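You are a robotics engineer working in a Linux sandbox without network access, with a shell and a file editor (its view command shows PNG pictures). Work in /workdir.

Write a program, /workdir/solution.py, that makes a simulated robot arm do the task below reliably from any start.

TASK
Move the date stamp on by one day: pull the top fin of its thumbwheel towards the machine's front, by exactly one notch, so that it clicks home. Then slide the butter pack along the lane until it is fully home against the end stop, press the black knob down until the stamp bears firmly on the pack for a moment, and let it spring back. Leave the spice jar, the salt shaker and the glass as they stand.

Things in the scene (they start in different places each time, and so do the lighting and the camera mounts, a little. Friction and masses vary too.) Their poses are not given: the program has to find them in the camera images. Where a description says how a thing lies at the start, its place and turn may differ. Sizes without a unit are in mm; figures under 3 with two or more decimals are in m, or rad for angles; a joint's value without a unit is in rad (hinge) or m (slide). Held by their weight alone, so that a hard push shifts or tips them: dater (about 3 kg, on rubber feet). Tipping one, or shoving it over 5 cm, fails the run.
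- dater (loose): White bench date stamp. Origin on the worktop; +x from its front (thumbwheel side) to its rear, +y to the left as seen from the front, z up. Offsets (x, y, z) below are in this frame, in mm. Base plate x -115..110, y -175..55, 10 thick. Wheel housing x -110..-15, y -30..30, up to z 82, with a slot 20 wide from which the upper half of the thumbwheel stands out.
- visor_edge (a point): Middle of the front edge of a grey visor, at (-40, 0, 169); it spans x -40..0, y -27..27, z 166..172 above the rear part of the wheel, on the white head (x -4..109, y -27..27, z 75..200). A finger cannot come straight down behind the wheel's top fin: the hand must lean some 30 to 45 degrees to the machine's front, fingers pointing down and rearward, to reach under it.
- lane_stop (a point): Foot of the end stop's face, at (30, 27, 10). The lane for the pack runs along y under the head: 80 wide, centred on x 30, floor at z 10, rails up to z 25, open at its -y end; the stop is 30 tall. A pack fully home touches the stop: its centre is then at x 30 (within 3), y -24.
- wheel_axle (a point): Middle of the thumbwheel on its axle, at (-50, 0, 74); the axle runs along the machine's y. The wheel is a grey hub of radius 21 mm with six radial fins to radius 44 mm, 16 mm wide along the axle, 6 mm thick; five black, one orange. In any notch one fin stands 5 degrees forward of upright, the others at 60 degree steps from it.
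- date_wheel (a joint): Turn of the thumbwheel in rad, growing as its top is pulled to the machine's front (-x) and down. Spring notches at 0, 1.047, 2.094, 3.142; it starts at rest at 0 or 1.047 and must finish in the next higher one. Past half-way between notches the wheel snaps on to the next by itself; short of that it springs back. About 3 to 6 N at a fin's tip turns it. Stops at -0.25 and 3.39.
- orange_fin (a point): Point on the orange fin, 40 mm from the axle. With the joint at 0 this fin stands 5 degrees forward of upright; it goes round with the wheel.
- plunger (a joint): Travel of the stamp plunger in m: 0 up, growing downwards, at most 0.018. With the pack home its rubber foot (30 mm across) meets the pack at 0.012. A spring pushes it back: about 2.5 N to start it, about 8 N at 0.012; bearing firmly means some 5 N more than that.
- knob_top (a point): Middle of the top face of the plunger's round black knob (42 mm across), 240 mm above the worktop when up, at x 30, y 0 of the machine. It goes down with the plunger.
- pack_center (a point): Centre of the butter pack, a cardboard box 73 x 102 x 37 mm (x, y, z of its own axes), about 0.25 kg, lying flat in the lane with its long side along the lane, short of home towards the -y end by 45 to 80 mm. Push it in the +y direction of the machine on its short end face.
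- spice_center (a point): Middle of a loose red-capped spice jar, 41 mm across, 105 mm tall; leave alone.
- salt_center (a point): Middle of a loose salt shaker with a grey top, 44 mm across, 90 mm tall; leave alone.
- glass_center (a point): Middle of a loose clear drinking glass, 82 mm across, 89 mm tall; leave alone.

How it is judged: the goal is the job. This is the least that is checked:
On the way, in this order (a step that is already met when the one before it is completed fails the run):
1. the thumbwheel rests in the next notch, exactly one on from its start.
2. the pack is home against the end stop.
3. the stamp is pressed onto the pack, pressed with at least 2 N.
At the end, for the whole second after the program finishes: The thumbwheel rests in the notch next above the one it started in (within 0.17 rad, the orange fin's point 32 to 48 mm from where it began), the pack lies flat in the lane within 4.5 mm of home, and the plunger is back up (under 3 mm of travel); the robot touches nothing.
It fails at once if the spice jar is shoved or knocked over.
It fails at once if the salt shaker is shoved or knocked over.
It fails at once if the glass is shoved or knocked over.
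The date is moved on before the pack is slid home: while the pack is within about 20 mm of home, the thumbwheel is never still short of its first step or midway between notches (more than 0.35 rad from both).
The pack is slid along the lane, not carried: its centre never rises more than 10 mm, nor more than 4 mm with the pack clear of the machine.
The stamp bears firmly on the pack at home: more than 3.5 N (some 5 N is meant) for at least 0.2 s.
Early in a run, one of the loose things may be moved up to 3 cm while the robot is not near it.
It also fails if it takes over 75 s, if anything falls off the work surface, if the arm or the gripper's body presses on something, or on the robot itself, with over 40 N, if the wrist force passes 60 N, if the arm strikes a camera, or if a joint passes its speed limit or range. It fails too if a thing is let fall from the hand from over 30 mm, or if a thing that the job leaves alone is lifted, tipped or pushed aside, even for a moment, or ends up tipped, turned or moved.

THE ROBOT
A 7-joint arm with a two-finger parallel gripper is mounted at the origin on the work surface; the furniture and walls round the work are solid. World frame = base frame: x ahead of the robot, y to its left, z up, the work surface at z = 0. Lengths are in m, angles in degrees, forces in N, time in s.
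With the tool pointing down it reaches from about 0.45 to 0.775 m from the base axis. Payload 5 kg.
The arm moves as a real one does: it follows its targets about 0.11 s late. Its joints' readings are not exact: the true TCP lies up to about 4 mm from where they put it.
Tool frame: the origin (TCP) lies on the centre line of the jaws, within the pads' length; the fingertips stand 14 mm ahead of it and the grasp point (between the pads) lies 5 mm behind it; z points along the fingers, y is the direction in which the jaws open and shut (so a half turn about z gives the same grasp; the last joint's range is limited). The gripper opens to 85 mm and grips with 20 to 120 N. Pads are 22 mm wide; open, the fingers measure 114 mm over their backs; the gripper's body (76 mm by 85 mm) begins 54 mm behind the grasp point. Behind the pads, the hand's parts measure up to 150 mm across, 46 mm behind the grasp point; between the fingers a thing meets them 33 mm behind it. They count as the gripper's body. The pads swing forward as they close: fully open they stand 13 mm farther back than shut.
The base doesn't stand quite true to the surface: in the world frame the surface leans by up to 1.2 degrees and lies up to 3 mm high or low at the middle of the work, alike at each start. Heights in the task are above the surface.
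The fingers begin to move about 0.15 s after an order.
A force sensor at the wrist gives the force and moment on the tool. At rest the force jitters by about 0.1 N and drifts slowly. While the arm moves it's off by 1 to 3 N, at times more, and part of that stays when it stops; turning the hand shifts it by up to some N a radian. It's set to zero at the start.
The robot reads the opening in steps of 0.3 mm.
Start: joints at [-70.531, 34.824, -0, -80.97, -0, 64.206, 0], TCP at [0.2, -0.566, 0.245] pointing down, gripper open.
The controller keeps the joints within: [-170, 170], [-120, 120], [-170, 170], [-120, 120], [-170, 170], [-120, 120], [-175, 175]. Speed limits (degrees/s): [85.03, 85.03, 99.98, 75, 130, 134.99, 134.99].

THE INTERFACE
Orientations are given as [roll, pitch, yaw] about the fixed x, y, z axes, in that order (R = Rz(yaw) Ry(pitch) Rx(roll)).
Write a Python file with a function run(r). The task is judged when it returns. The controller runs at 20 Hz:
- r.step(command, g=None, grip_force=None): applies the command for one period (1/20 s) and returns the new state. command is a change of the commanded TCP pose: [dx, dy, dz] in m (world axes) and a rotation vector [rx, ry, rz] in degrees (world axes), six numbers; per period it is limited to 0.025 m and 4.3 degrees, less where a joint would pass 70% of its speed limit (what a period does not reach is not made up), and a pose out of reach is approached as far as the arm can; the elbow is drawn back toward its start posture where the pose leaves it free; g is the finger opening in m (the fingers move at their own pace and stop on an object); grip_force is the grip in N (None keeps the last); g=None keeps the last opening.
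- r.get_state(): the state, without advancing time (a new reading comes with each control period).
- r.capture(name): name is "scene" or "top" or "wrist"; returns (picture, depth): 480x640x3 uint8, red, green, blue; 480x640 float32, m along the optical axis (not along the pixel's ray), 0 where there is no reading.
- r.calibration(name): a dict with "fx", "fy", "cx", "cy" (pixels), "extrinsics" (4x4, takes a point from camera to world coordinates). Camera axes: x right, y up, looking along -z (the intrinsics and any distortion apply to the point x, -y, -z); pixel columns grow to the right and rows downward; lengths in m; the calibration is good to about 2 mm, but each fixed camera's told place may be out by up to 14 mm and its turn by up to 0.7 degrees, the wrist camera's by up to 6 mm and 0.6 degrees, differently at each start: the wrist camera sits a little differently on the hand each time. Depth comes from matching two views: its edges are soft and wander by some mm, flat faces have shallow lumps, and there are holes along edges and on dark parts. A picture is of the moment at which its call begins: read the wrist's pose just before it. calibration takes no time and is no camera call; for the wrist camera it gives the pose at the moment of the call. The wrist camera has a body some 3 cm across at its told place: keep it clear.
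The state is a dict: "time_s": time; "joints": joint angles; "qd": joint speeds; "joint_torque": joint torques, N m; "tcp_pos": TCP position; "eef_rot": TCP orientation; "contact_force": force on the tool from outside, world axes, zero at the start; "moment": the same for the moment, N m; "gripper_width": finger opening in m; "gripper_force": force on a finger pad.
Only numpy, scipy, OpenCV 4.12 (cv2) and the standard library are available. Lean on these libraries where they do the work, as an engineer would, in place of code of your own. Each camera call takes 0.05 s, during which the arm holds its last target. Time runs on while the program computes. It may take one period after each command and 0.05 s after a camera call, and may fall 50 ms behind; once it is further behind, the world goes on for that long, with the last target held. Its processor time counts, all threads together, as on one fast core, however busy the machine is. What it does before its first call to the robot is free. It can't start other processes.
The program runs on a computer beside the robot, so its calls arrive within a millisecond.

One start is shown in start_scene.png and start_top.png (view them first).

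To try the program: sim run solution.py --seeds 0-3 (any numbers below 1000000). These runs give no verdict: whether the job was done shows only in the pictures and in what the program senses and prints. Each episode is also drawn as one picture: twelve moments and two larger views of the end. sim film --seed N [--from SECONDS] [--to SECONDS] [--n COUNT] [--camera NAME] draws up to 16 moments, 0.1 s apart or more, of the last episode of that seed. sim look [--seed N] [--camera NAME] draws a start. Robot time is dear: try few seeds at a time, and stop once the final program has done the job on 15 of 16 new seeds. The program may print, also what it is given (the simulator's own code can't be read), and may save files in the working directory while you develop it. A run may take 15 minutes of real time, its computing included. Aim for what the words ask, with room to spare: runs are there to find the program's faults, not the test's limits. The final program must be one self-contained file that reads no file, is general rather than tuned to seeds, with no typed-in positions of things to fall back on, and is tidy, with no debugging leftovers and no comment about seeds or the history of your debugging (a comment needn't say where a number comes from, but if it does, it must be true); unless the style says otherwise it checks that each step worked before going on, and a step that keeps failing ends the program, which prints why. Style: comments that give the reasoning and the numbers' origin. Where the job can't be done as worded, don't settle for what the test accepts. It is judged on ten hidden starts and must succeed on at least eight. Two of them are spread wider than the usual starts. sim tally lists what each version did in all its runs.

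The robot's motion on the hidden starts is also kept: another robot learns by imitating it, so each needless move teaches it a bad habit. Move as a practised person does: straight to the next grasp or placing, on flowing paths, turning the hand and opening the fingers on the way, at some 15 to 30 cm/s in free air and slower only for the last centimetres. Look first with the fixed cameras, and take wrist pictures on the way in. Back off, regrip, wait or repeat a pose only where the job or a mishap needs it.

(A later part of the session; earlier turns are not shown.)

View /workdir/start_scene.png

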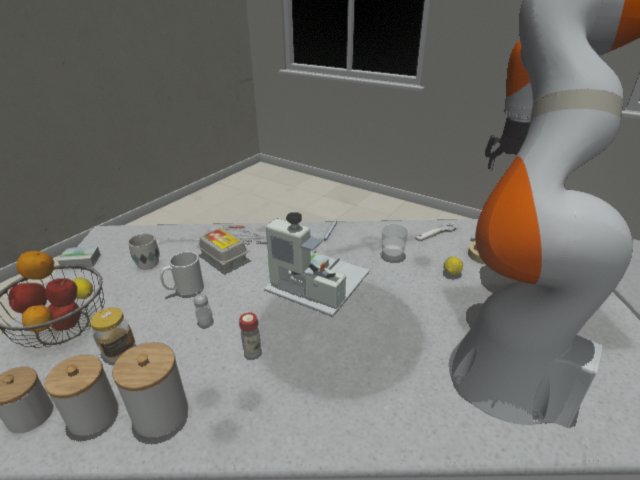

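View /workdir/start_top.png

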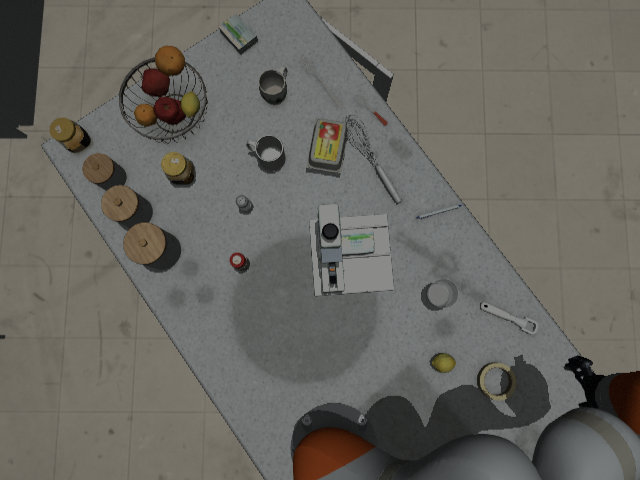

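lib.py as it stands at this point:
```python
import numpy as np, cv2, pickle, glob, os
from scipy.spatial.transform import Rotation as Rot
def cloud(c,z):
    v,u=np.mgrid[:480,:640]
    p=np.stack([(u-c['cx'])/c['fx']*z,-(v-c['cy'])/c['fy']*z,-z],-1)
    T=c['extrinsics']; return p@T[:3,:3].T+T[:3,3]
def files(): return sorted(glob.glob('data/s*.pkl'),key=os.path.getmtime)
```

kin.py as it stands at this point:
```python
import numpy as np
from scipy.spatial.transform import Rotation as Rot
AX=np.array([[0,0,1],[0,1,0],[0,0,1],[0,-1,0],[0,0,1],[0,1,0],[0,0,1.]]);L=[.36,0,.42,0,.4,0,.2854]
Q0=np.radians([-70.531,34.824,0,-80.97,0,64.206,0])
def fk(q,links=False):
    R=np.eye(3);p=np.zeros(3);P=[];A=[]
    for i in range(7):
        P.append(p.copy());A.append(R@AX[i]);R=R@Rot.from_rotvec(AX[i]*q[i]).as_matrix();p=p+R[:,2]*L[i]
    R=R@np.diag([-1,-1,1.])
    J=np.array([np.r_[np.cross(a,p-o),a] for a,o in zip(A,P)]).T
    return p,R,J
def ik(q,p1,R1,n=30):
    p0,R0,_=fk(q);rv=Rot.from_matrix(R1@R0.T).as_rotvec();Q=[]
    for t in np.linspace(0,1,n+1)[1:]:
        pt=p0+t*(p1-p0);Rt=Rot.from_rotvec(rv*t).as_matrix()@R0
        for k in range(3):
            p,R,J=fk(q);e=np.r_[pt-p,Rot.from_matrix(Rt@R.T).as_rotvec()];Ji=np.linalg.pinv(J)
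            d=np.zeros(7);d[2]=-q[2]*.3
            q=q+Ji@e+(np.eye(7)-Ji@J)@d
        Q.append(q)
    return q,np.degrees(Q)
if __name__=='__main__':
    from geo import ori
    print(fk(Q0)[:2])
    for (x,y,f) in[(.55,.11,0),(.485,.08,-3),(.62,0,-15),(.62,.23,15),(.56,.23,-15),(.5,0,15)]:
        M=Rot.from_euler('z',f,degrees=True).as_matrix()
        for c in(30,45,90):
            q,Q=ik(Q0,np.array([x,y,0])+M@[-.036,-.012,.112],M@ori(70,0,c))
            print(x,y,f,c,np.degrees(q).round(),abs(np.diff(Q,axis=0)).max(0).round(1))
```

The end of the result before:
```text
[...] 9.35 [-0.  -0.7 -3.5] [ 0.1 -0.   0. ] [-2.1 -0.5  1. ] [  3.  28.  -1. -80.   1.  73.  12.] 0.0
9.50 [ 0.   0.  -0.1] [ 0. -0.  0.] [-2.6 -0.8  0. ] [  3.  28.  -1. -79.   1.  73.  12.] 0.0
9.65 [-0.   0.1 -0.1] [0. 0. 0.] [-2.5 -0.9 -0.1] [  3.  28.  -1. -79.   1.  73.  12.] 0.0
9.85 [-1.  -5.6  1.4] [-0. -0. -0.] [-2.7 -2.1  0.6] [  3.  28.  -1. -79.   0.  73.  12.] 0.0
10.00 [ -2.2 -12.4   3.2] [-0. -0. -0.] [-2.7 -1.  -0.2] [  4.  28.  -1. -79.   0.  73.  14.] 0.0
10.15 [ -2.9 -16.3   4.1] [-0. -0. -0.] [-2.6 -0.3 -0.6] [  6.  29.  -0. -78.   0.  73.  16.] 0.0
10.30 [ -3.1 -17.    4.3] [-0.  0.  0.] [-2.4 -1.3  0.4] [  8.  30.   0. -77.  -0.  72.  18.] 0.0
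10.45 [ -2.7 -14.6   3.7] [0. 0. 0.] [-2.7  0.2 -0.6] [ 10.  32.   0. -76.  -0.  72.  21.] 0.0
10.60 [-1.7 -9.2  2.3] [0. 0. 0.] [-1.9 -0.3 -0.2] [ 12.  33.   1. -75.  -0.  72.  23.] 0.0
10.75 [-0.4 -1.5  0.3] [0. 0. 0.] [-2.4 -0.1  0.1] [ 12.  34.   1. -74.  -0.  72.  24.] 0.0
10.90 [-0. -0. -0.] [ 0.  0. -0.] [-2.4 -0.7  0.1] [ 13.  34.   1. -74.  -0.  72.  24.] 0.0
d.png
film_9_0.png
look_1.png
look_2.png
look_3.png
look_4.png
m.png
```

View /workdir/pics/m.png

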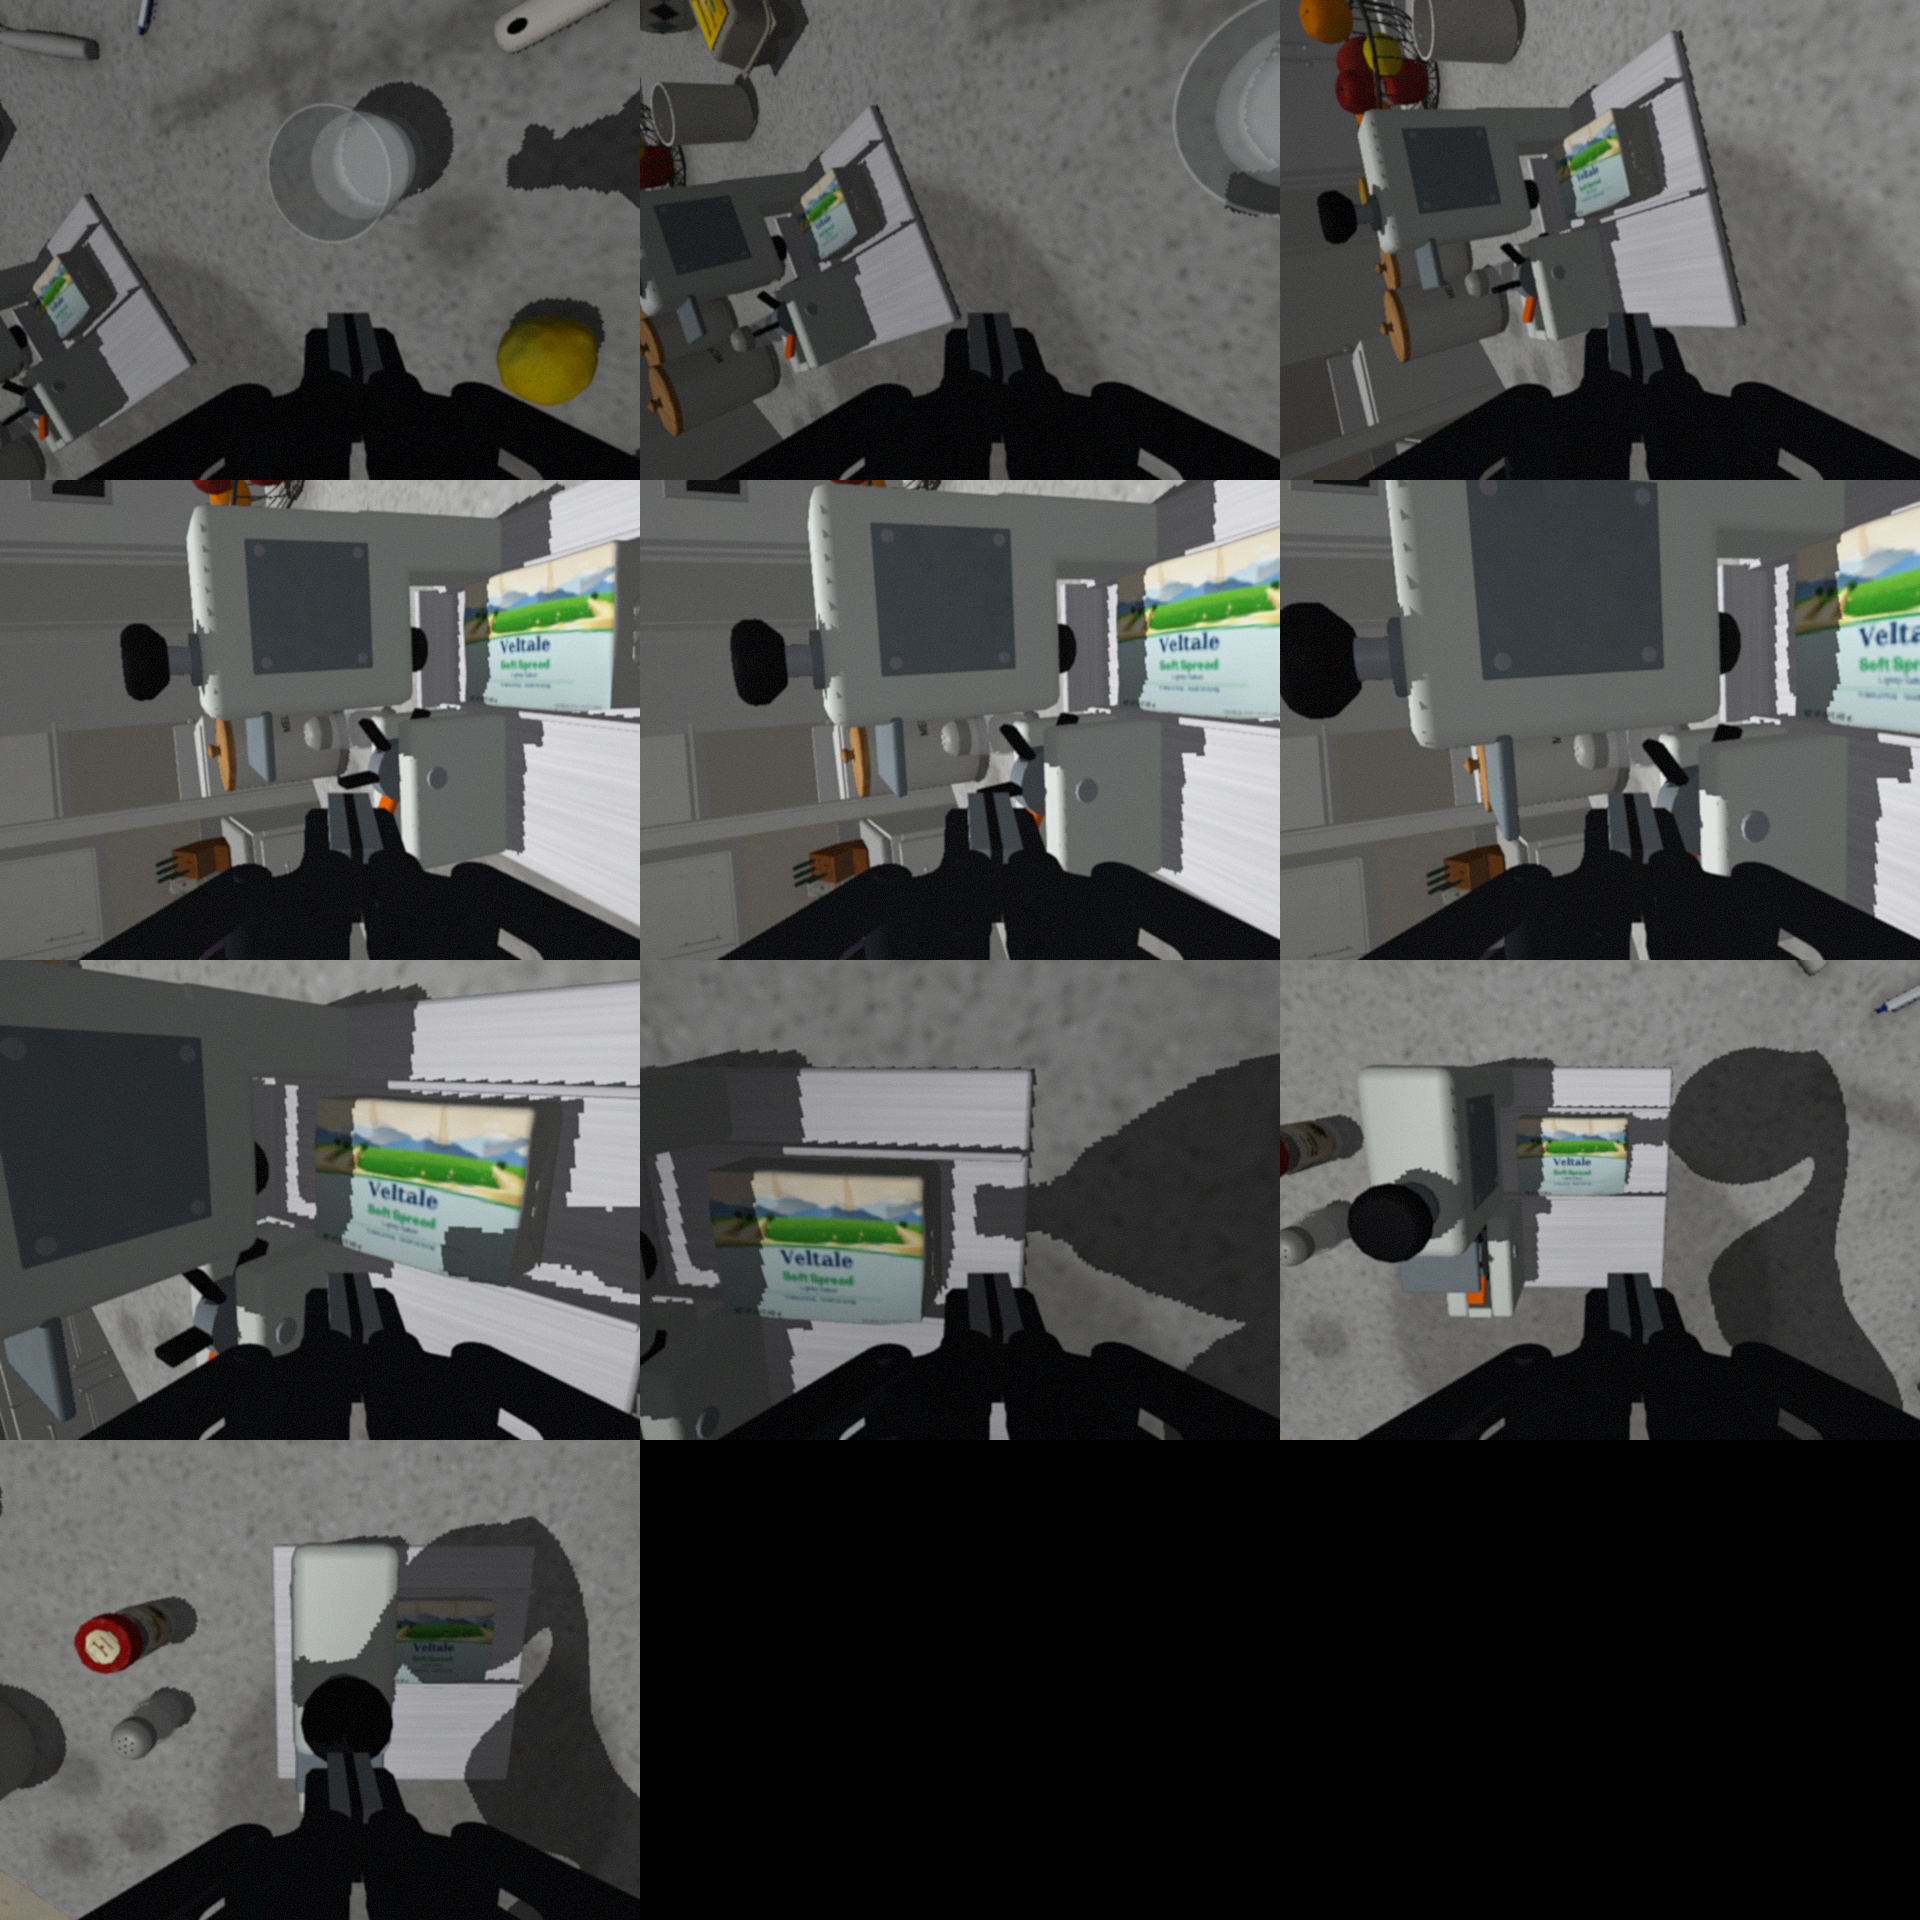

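```bash
cd /workdir; cat >> lib.py <<'E'
def plot(sets,lo,hi,s,grid=10):
    W,H=int((hi[0]-lo[0])*s),int((hi[1]-lo[1])*s);im=np.full((H,W,3),255,'u1')
    for x in range(int(np.ceil(lo[0]/grid))*grid,hi[0],grid):
        u=int((x-lo[0])*s);im[:,u]=200 if x else 120;cv2.putText(im,str(x),(u,H-4),0,.35,(0,0,0))
    for y in range(int(np.ceil(lo[1]/grid))*grid,hi[1],grid):
        v=H-1-int((y-lo[1])*s);im[v]=200 if y else 120;cv2.putText(im,str(y),(0,v),0,.35,(0,0,0))
    for P,c in sets:
        u=((P[:,0]-lo[0])*s).astype(int);v=H-1-((P[:,1]-lo[1])*s).astype(int);m=(u>=0)&(u<W)&(v>=0)&(v<H)
        im[v[m],u[m]]=c if np.ndim(c)==1 else c[m]
    return im
def jet(v,lo,hi): return cv2.applyColorMap(np.clip((v-lo)/(hi-lo)*255,0,255).astype('u1')[:,None],cv2.COLORMAP_JET)[:,0]
E
python3 -c "
from lib import *
o,a,log,sh=pickle.load(open('ex/e1.pkl','rb'))
t,s,c,p,z=sh[1];R=Rot.from_euler('xyz',s['eef_rot'],degrees=True).as_matrix()
P=(cloud(c,z)-s['tcp_pos'])@R*1e3;m=(z>0)&(z<.2);Q=P[m]
A=plot([(Q[:,[1,2]],jet(Q[:,0],-5,25))],(-70,-70),(70,30),6);B=plot([(Q[:,[0,2]],jet(abs(Q[:,1]),0,30))],(-40,-70),(40,30),6)
d=pickle.load(open('data/s0_858.pkl','rb'));c2,p2,z2=d['wrist'];s=d['state'];R=Rot.from_euler('xyz',s['eef_rot'],degrees=True).as_matrix()
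P=(cloud(c2,z2)-s['tcp_pos'])@R*1e3;m=(z2>0)&(z2<.2);Q=P[m]
C=plot([(Q[:,[1,2]],jet(Q[:,0],-5,25))],(-70,-70),(70,30),6);D=plot([(Q[:,[0,2]],jet(abs(Q[:,1]),40,70))],(-40,-70),(40,30),6)
v=jet(z.ravel(),.1,.18).reshape(480,640,3);v[z==0]=0
E=cv2.resize(np.hstack([np.clip(p[290:480,240:460,::-1]*2.,0,255).astype('u1'),v[290:480,240:460]]),None,fx=3,fy=3,interpolation=0)
cv2.imwrite('pics/m.png',np.vstack([np.hstack([A,B]),np.hstack([C,D]),E]))
"
```

View /workdir/pics/m.png

View /workdir/pics/film_9_0.png

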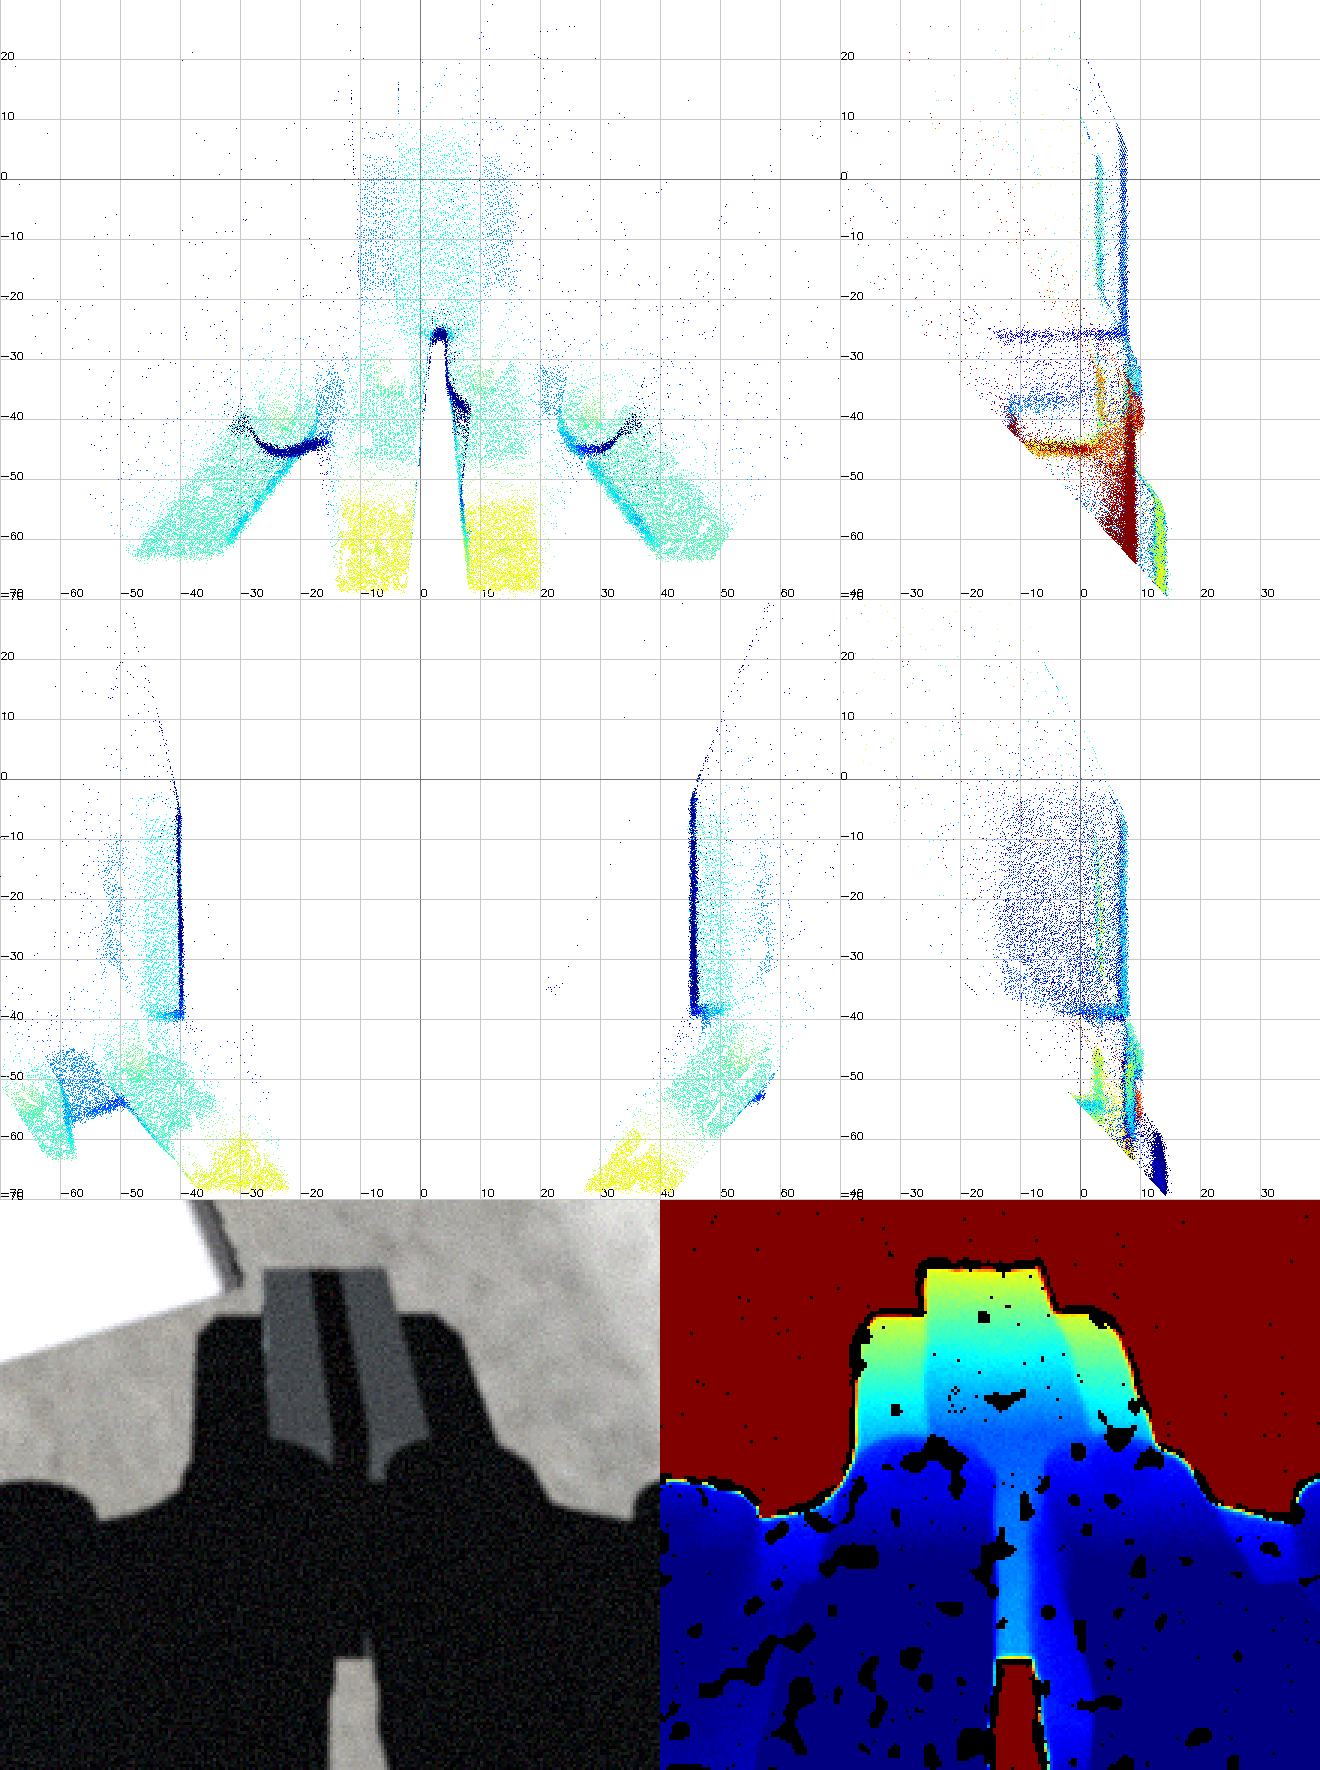

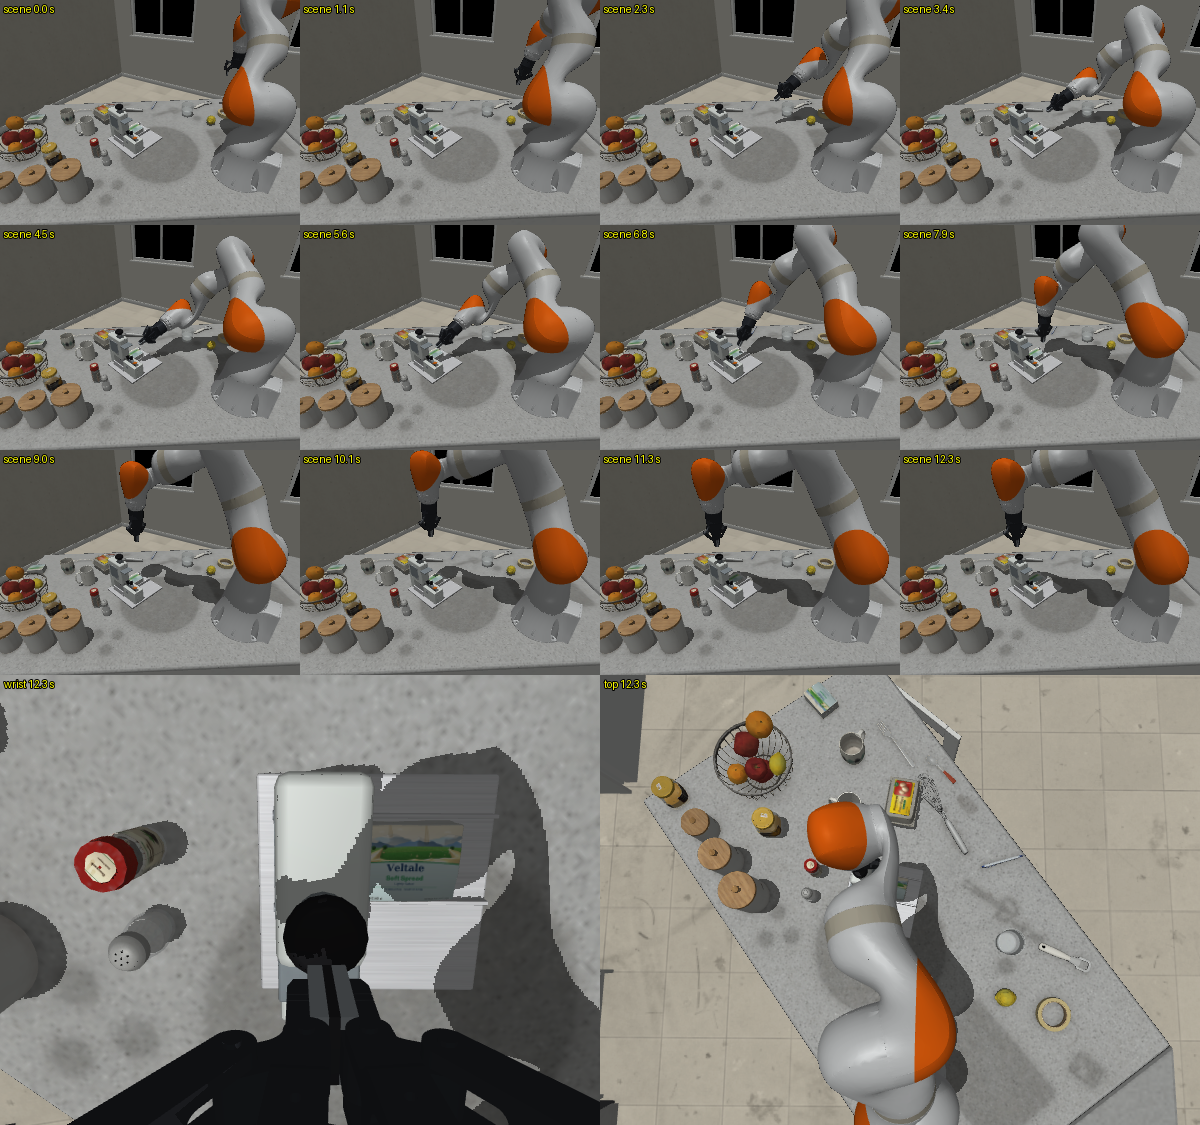

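```bash
cd /workdir; cat > fit1.py <<'E'
from lib import *
import time
B=np.array([((-115,-175,0),(110,55,10)),((-110,-30,0),(-15,30,82)),((-40,-27,166),(0,27,172)),((-4,-27,75),(109,27,200)),((-400,-400,-50),(400,400,0))],float)
def sdf(P):
    d=P[:,None]-B.mean(1);q=abs(d)-(B[:,1]-B[:,0])/2;o=np.maximum(q,0);n=np.linalg.norm(o,axis=2);D=n+np.minimum(q.max(2),0)
    k=D.argmin(1);i=np.arange(len(P));q,o,n=q[i,k],o[i,k],n[i,k]
    g=np.where(n[:,None]>0,o/np.maximum(n,1e-9)[:,None],np.eye(3)[q.argmax(1)])*np.sign(d[i,k])
    return D[i,k],g
def tip(c,z,s):
    R=Rot.from_euler('xyz',s['eef_rot'],degrees=True).as_matrix();P=(cloud(c,z)-s['tcp_pos'])@R*1e3;cam=(c['extrinsics'][:3,3]-s['tcp_pos'])@R*1e3
    m=(z>0)&(z<.18)&(abs(P[...,1])<30);rows=np.nonzero(m.sum(1)>20)[0];r0=rows[0]
    cols=np.nonzero(m[r0+3])[0];u=(cols[0]+cols[-1])//2
    xf=np.median(P[r0+6:r0+25,u-10:u+10][m[r0+6:r0+25,u-10:u+10]][:,0])
    ray=R.T@c['extrinsics'][:3,:3]@[((cols[0]+cols[-1])/2-c['cx'])/c['fx'],-(r0-.5-c['cy'])/c['fy'],-1]
    t=cam+ray*(xf-cam[0])/ray[0];return np.array([11,0,14])-t,R,r0,cols[[0,-1]]
o,a,log,sh=pickle.load(open('ex/e1.pkl','rb'))
Ps=[]
for t,s,c,p,z in sh:
    e,Rt,r0,cc=tip(c,z,s)
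    W=cloud(c,z)*1e3+Rt@e;ok=(z>.19)&(z<.7)
    R=Rot.from_euler('z',a,degrees=True).as_matrix();T=o*1e3
    X=W[::3,::3][ok[::3,::3]];P=(X-T)@R;X=X[(P[:,0]>-160)&(P[:,0]<160)&(P[:,1]>-220)&(P[:,1]<80)]
    for sc in[20,15,10,8,6,4,3,3,2,2,2,2,1.5,1.5,1.5,1.5]:
        P=(X-T)@R;d,g=sdf(P);w=1/(1+(d/sc)**2)**2
        J=np.c_[g,np.cross(P,g)/100];x=np.linalg.solve(J.T@(J*w[:,None])+np.eye(6),J.T@(w*d))
        T=T+R@x[:3];R=R@Rot.from_rotvec(x[3:]/100).as_matrix()
    print(t,e.round(1),r0,cc,'fin',(T+R@[-50,0,110]).round(1),Rot.from_matrix(R).as_euler('xyz',degrees=True).round(2),len(X),(abs(d)<2).mean().round(2),np.median(abs(d)).round(2),np.diag(J.T@(J*w[:,None])).round()[:3])
    Ps.append((W[ok]-T)@R)
im=[]
for k in(2,3,6,8):
    P=Ps[k];P=P[(P[:,1]<60)&(P[:,1]>-190)&(abs(P[:,0])<130)]
    im.append(np.hstack([plot([(P[:,[0,2]],jet(P[:,1],-60,20))],(-130,-10),(130,250),2.4,20),plot([(P[:,[1,2]],jet(P[:,0],-110,110))],(-190,-10),(70,250),2.4,20),plot([(P[P[:,2].argsort()][:,[0,1]],jet(np.sort(P[:,2]),0,100))],(-130,-190),(130,70),2.4,20)]))
cv2.imwrite('pics/m.png',np.vstack(im[:3]))
E
python3 fit1.py
```

View /workdir/pics/m.png

```text
mov [ 3.9 -2.6  6.3] 313 [328 368] fin [515.  154.1 104.8] [ -0.39   0.28 -10.82] 4935 0.75 0.72 [  52.  449. 2223.]
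mov [ 3.8 -2.5  6.6] 313 [328 367] fin [516.1 154.6 104.1] [ -0.34   0.28 -11.03] 7298 0.78 0.75 [ 108. 1260. 2706.]
mov [ 3.8 -2.7  6.4] 313 [328 368] fin [517.1 154.7 104.1] [ -0.36   0.24 -10.98] 11475 0.79 0.69 [  91. 1785. 4750.]
a [ 3.9 -2.5  7. ] 314 [328 367] fin [516.8 155.7 114. ] [ -0.48   0.16 -11.08] 16044 0.58 1.33 [ 114. 3436. 2928.]
mov [ 3.9 -2.5  6.4] 313 [328 367] fin [516.  155.2 114. ] [ -0.49   0.19 -11.13] 16268 0.63 1.1 [ 143. 4228. 2802.]
b [-91.2   3.3 -16.8] 0 [252 407] fin [506.9 146.5 116.2] [ -0.42   0.15 -11.54] 6011 0.41 3.66 [ 349.  342. 1126.]
c [ 3.9 -2.6  6.2] 313 [328 367] fin [515.4 152.5 113.6] [ -0.31   0.4  -10.76] 12195 0.51 1.84 [ 178.  880. 3682.]
d [ 3.9 -2.4  6.4] 313 [327 367] fin [515.2 149.8 104.3] [ -0.22   0.62 -10.83] 20832 0.72 0.68 [  352.   842. 10356.]
e [ 3.8 -2.6  6.5] 313 [328 367] fin [515.1 151.3 103.6] [ -0.15   0.62 -11.07] 10924 0.78 0.82 [  94.  601. 5145.]
f [ 3.9 -2.5  6.4] 313 [327 368] fin [514.6 150.  102.8] [ -0.16   0.56 -10.18] 10972 0.81 0.74 [  91.  113. 6061.]
```

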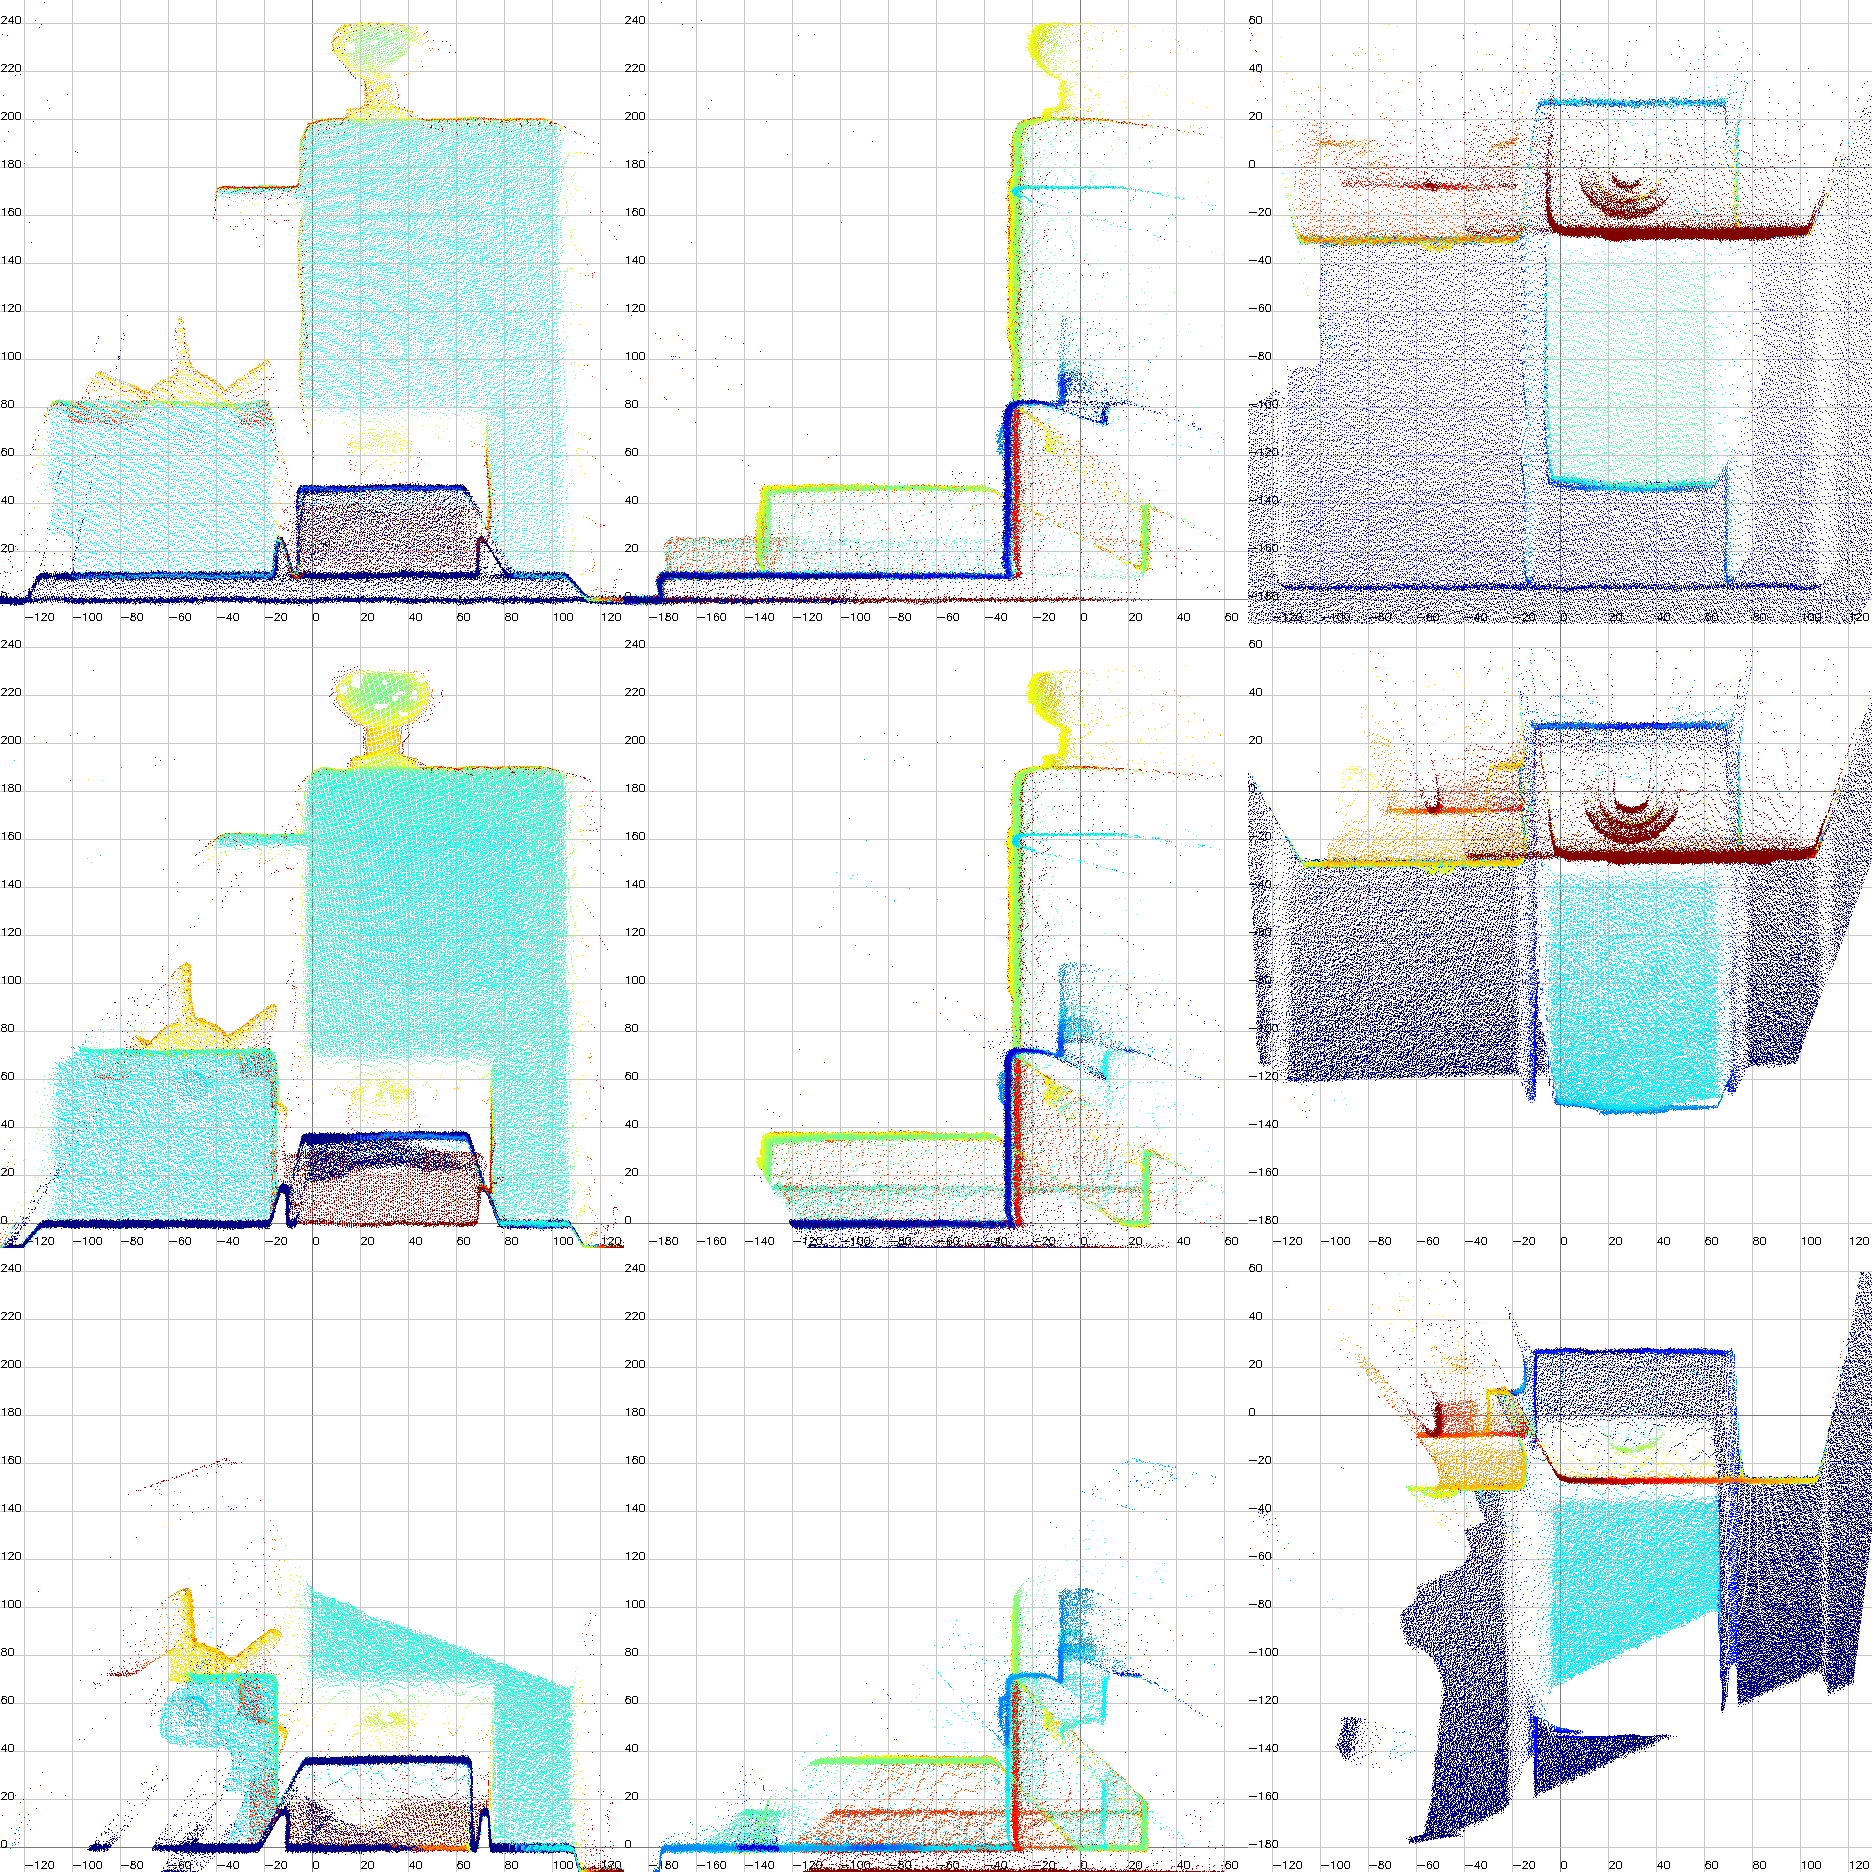

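```bash
cd /workdir; python3 -c "
from lib import *
o=[]
for f in files():
    d=pickle.load(open(f,'rb'));c,p,z=d['wrist'];s=d['state'];R=Rot.from_euler('xyz',s['eef_rot'],degrees=True).as_matrix()
    P=(cloud(c,z)-s['tcp_pos'])@R*1e3;cam=(c['extrinsics'][:3,3]-s['tcp_pos'])@R*1e3;row=[]
    for sg in(1,-1):
        m=(z>0)&(z<.17)&(P[...,1]*sg>0);r0=np.nonzero(m.sum(1)>12)[0][0]
        k=m&(P[...,2]>-32)&(P[...,2]<-12);yi=np.median(P[k][:,1]*sg)
        k&=(P[...,1]*sg>yi+1.5)&(P[...,1]*sg<yi+5);xf=np.median(P[k][:,0])
        ray=R.T@c['extrinsics'][:3,:3]@[0,-(r0-.5-c['cy'])/c['fy'],-1];t=cam+ray*(xf-cam[0])/ray[0]
        row+=[xf,yi,t[2]]
    o.append(row);print(np.round(row,1))
print(np.mean(o,0))
from kin import *
o,a,log,sh=pickle.load(open('ex/e1.pkl','rb'))
for k in(.02,.05,.1,.2,.4):
  q=Q0.copy();E=[]
  for c,s in log:
    Rt=Rot.from_euler('xyz',s['eef_rot'],degrees=True).as_matrix()
    for it in range(2):
        p,R,J=fk(q);Ji=np.linalg.pinv(J);q=q+Ji@np.r_[s['tcp_pos']-p,Rot.from_matrix(Rt@R.T).as_rotvec()]+(it==0)*k*(np.eye(7)-Ji@J)@(Q0-q)
    E.append(abs(np.degrees(q)-s['joints']).max())
  print(k,np.max(E),np.mean(E))
"
```

```text
[ 7.3 45.8 -5.1  6.9 40.9 -5.1]
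[ 8.3 39.6 -5.3  8.2 46.3 -6.2]
[ 5.4 44.6 -2.7  5.8 42.8 -2.9]
[10.8 44.  -5.7 10.8 42.3 -7.1]
[11.8 44.   0.5 10.9 42.6  0.9]
[14.2 45.2 -1.3 14.6 41.2 -1.4]
[10.2 45.7 -7.7 10.  40.7 -8. ]
[10.6 41.9 -6.  10.1 44.1 -4.9]
[ 9.83200197 43.83216668 -4.17089704  9.67982669 42.61783216 -4.34436217]
0.02 19.661252669727883 10.335478287025175
0.05 24.38499937614139 13.90555097402091
0.1 31.22665889703865 15.804297292121365
0.2 34.92399027269376 16.901850062219392
0.4 36.19635418492861 17.464221384615616
```

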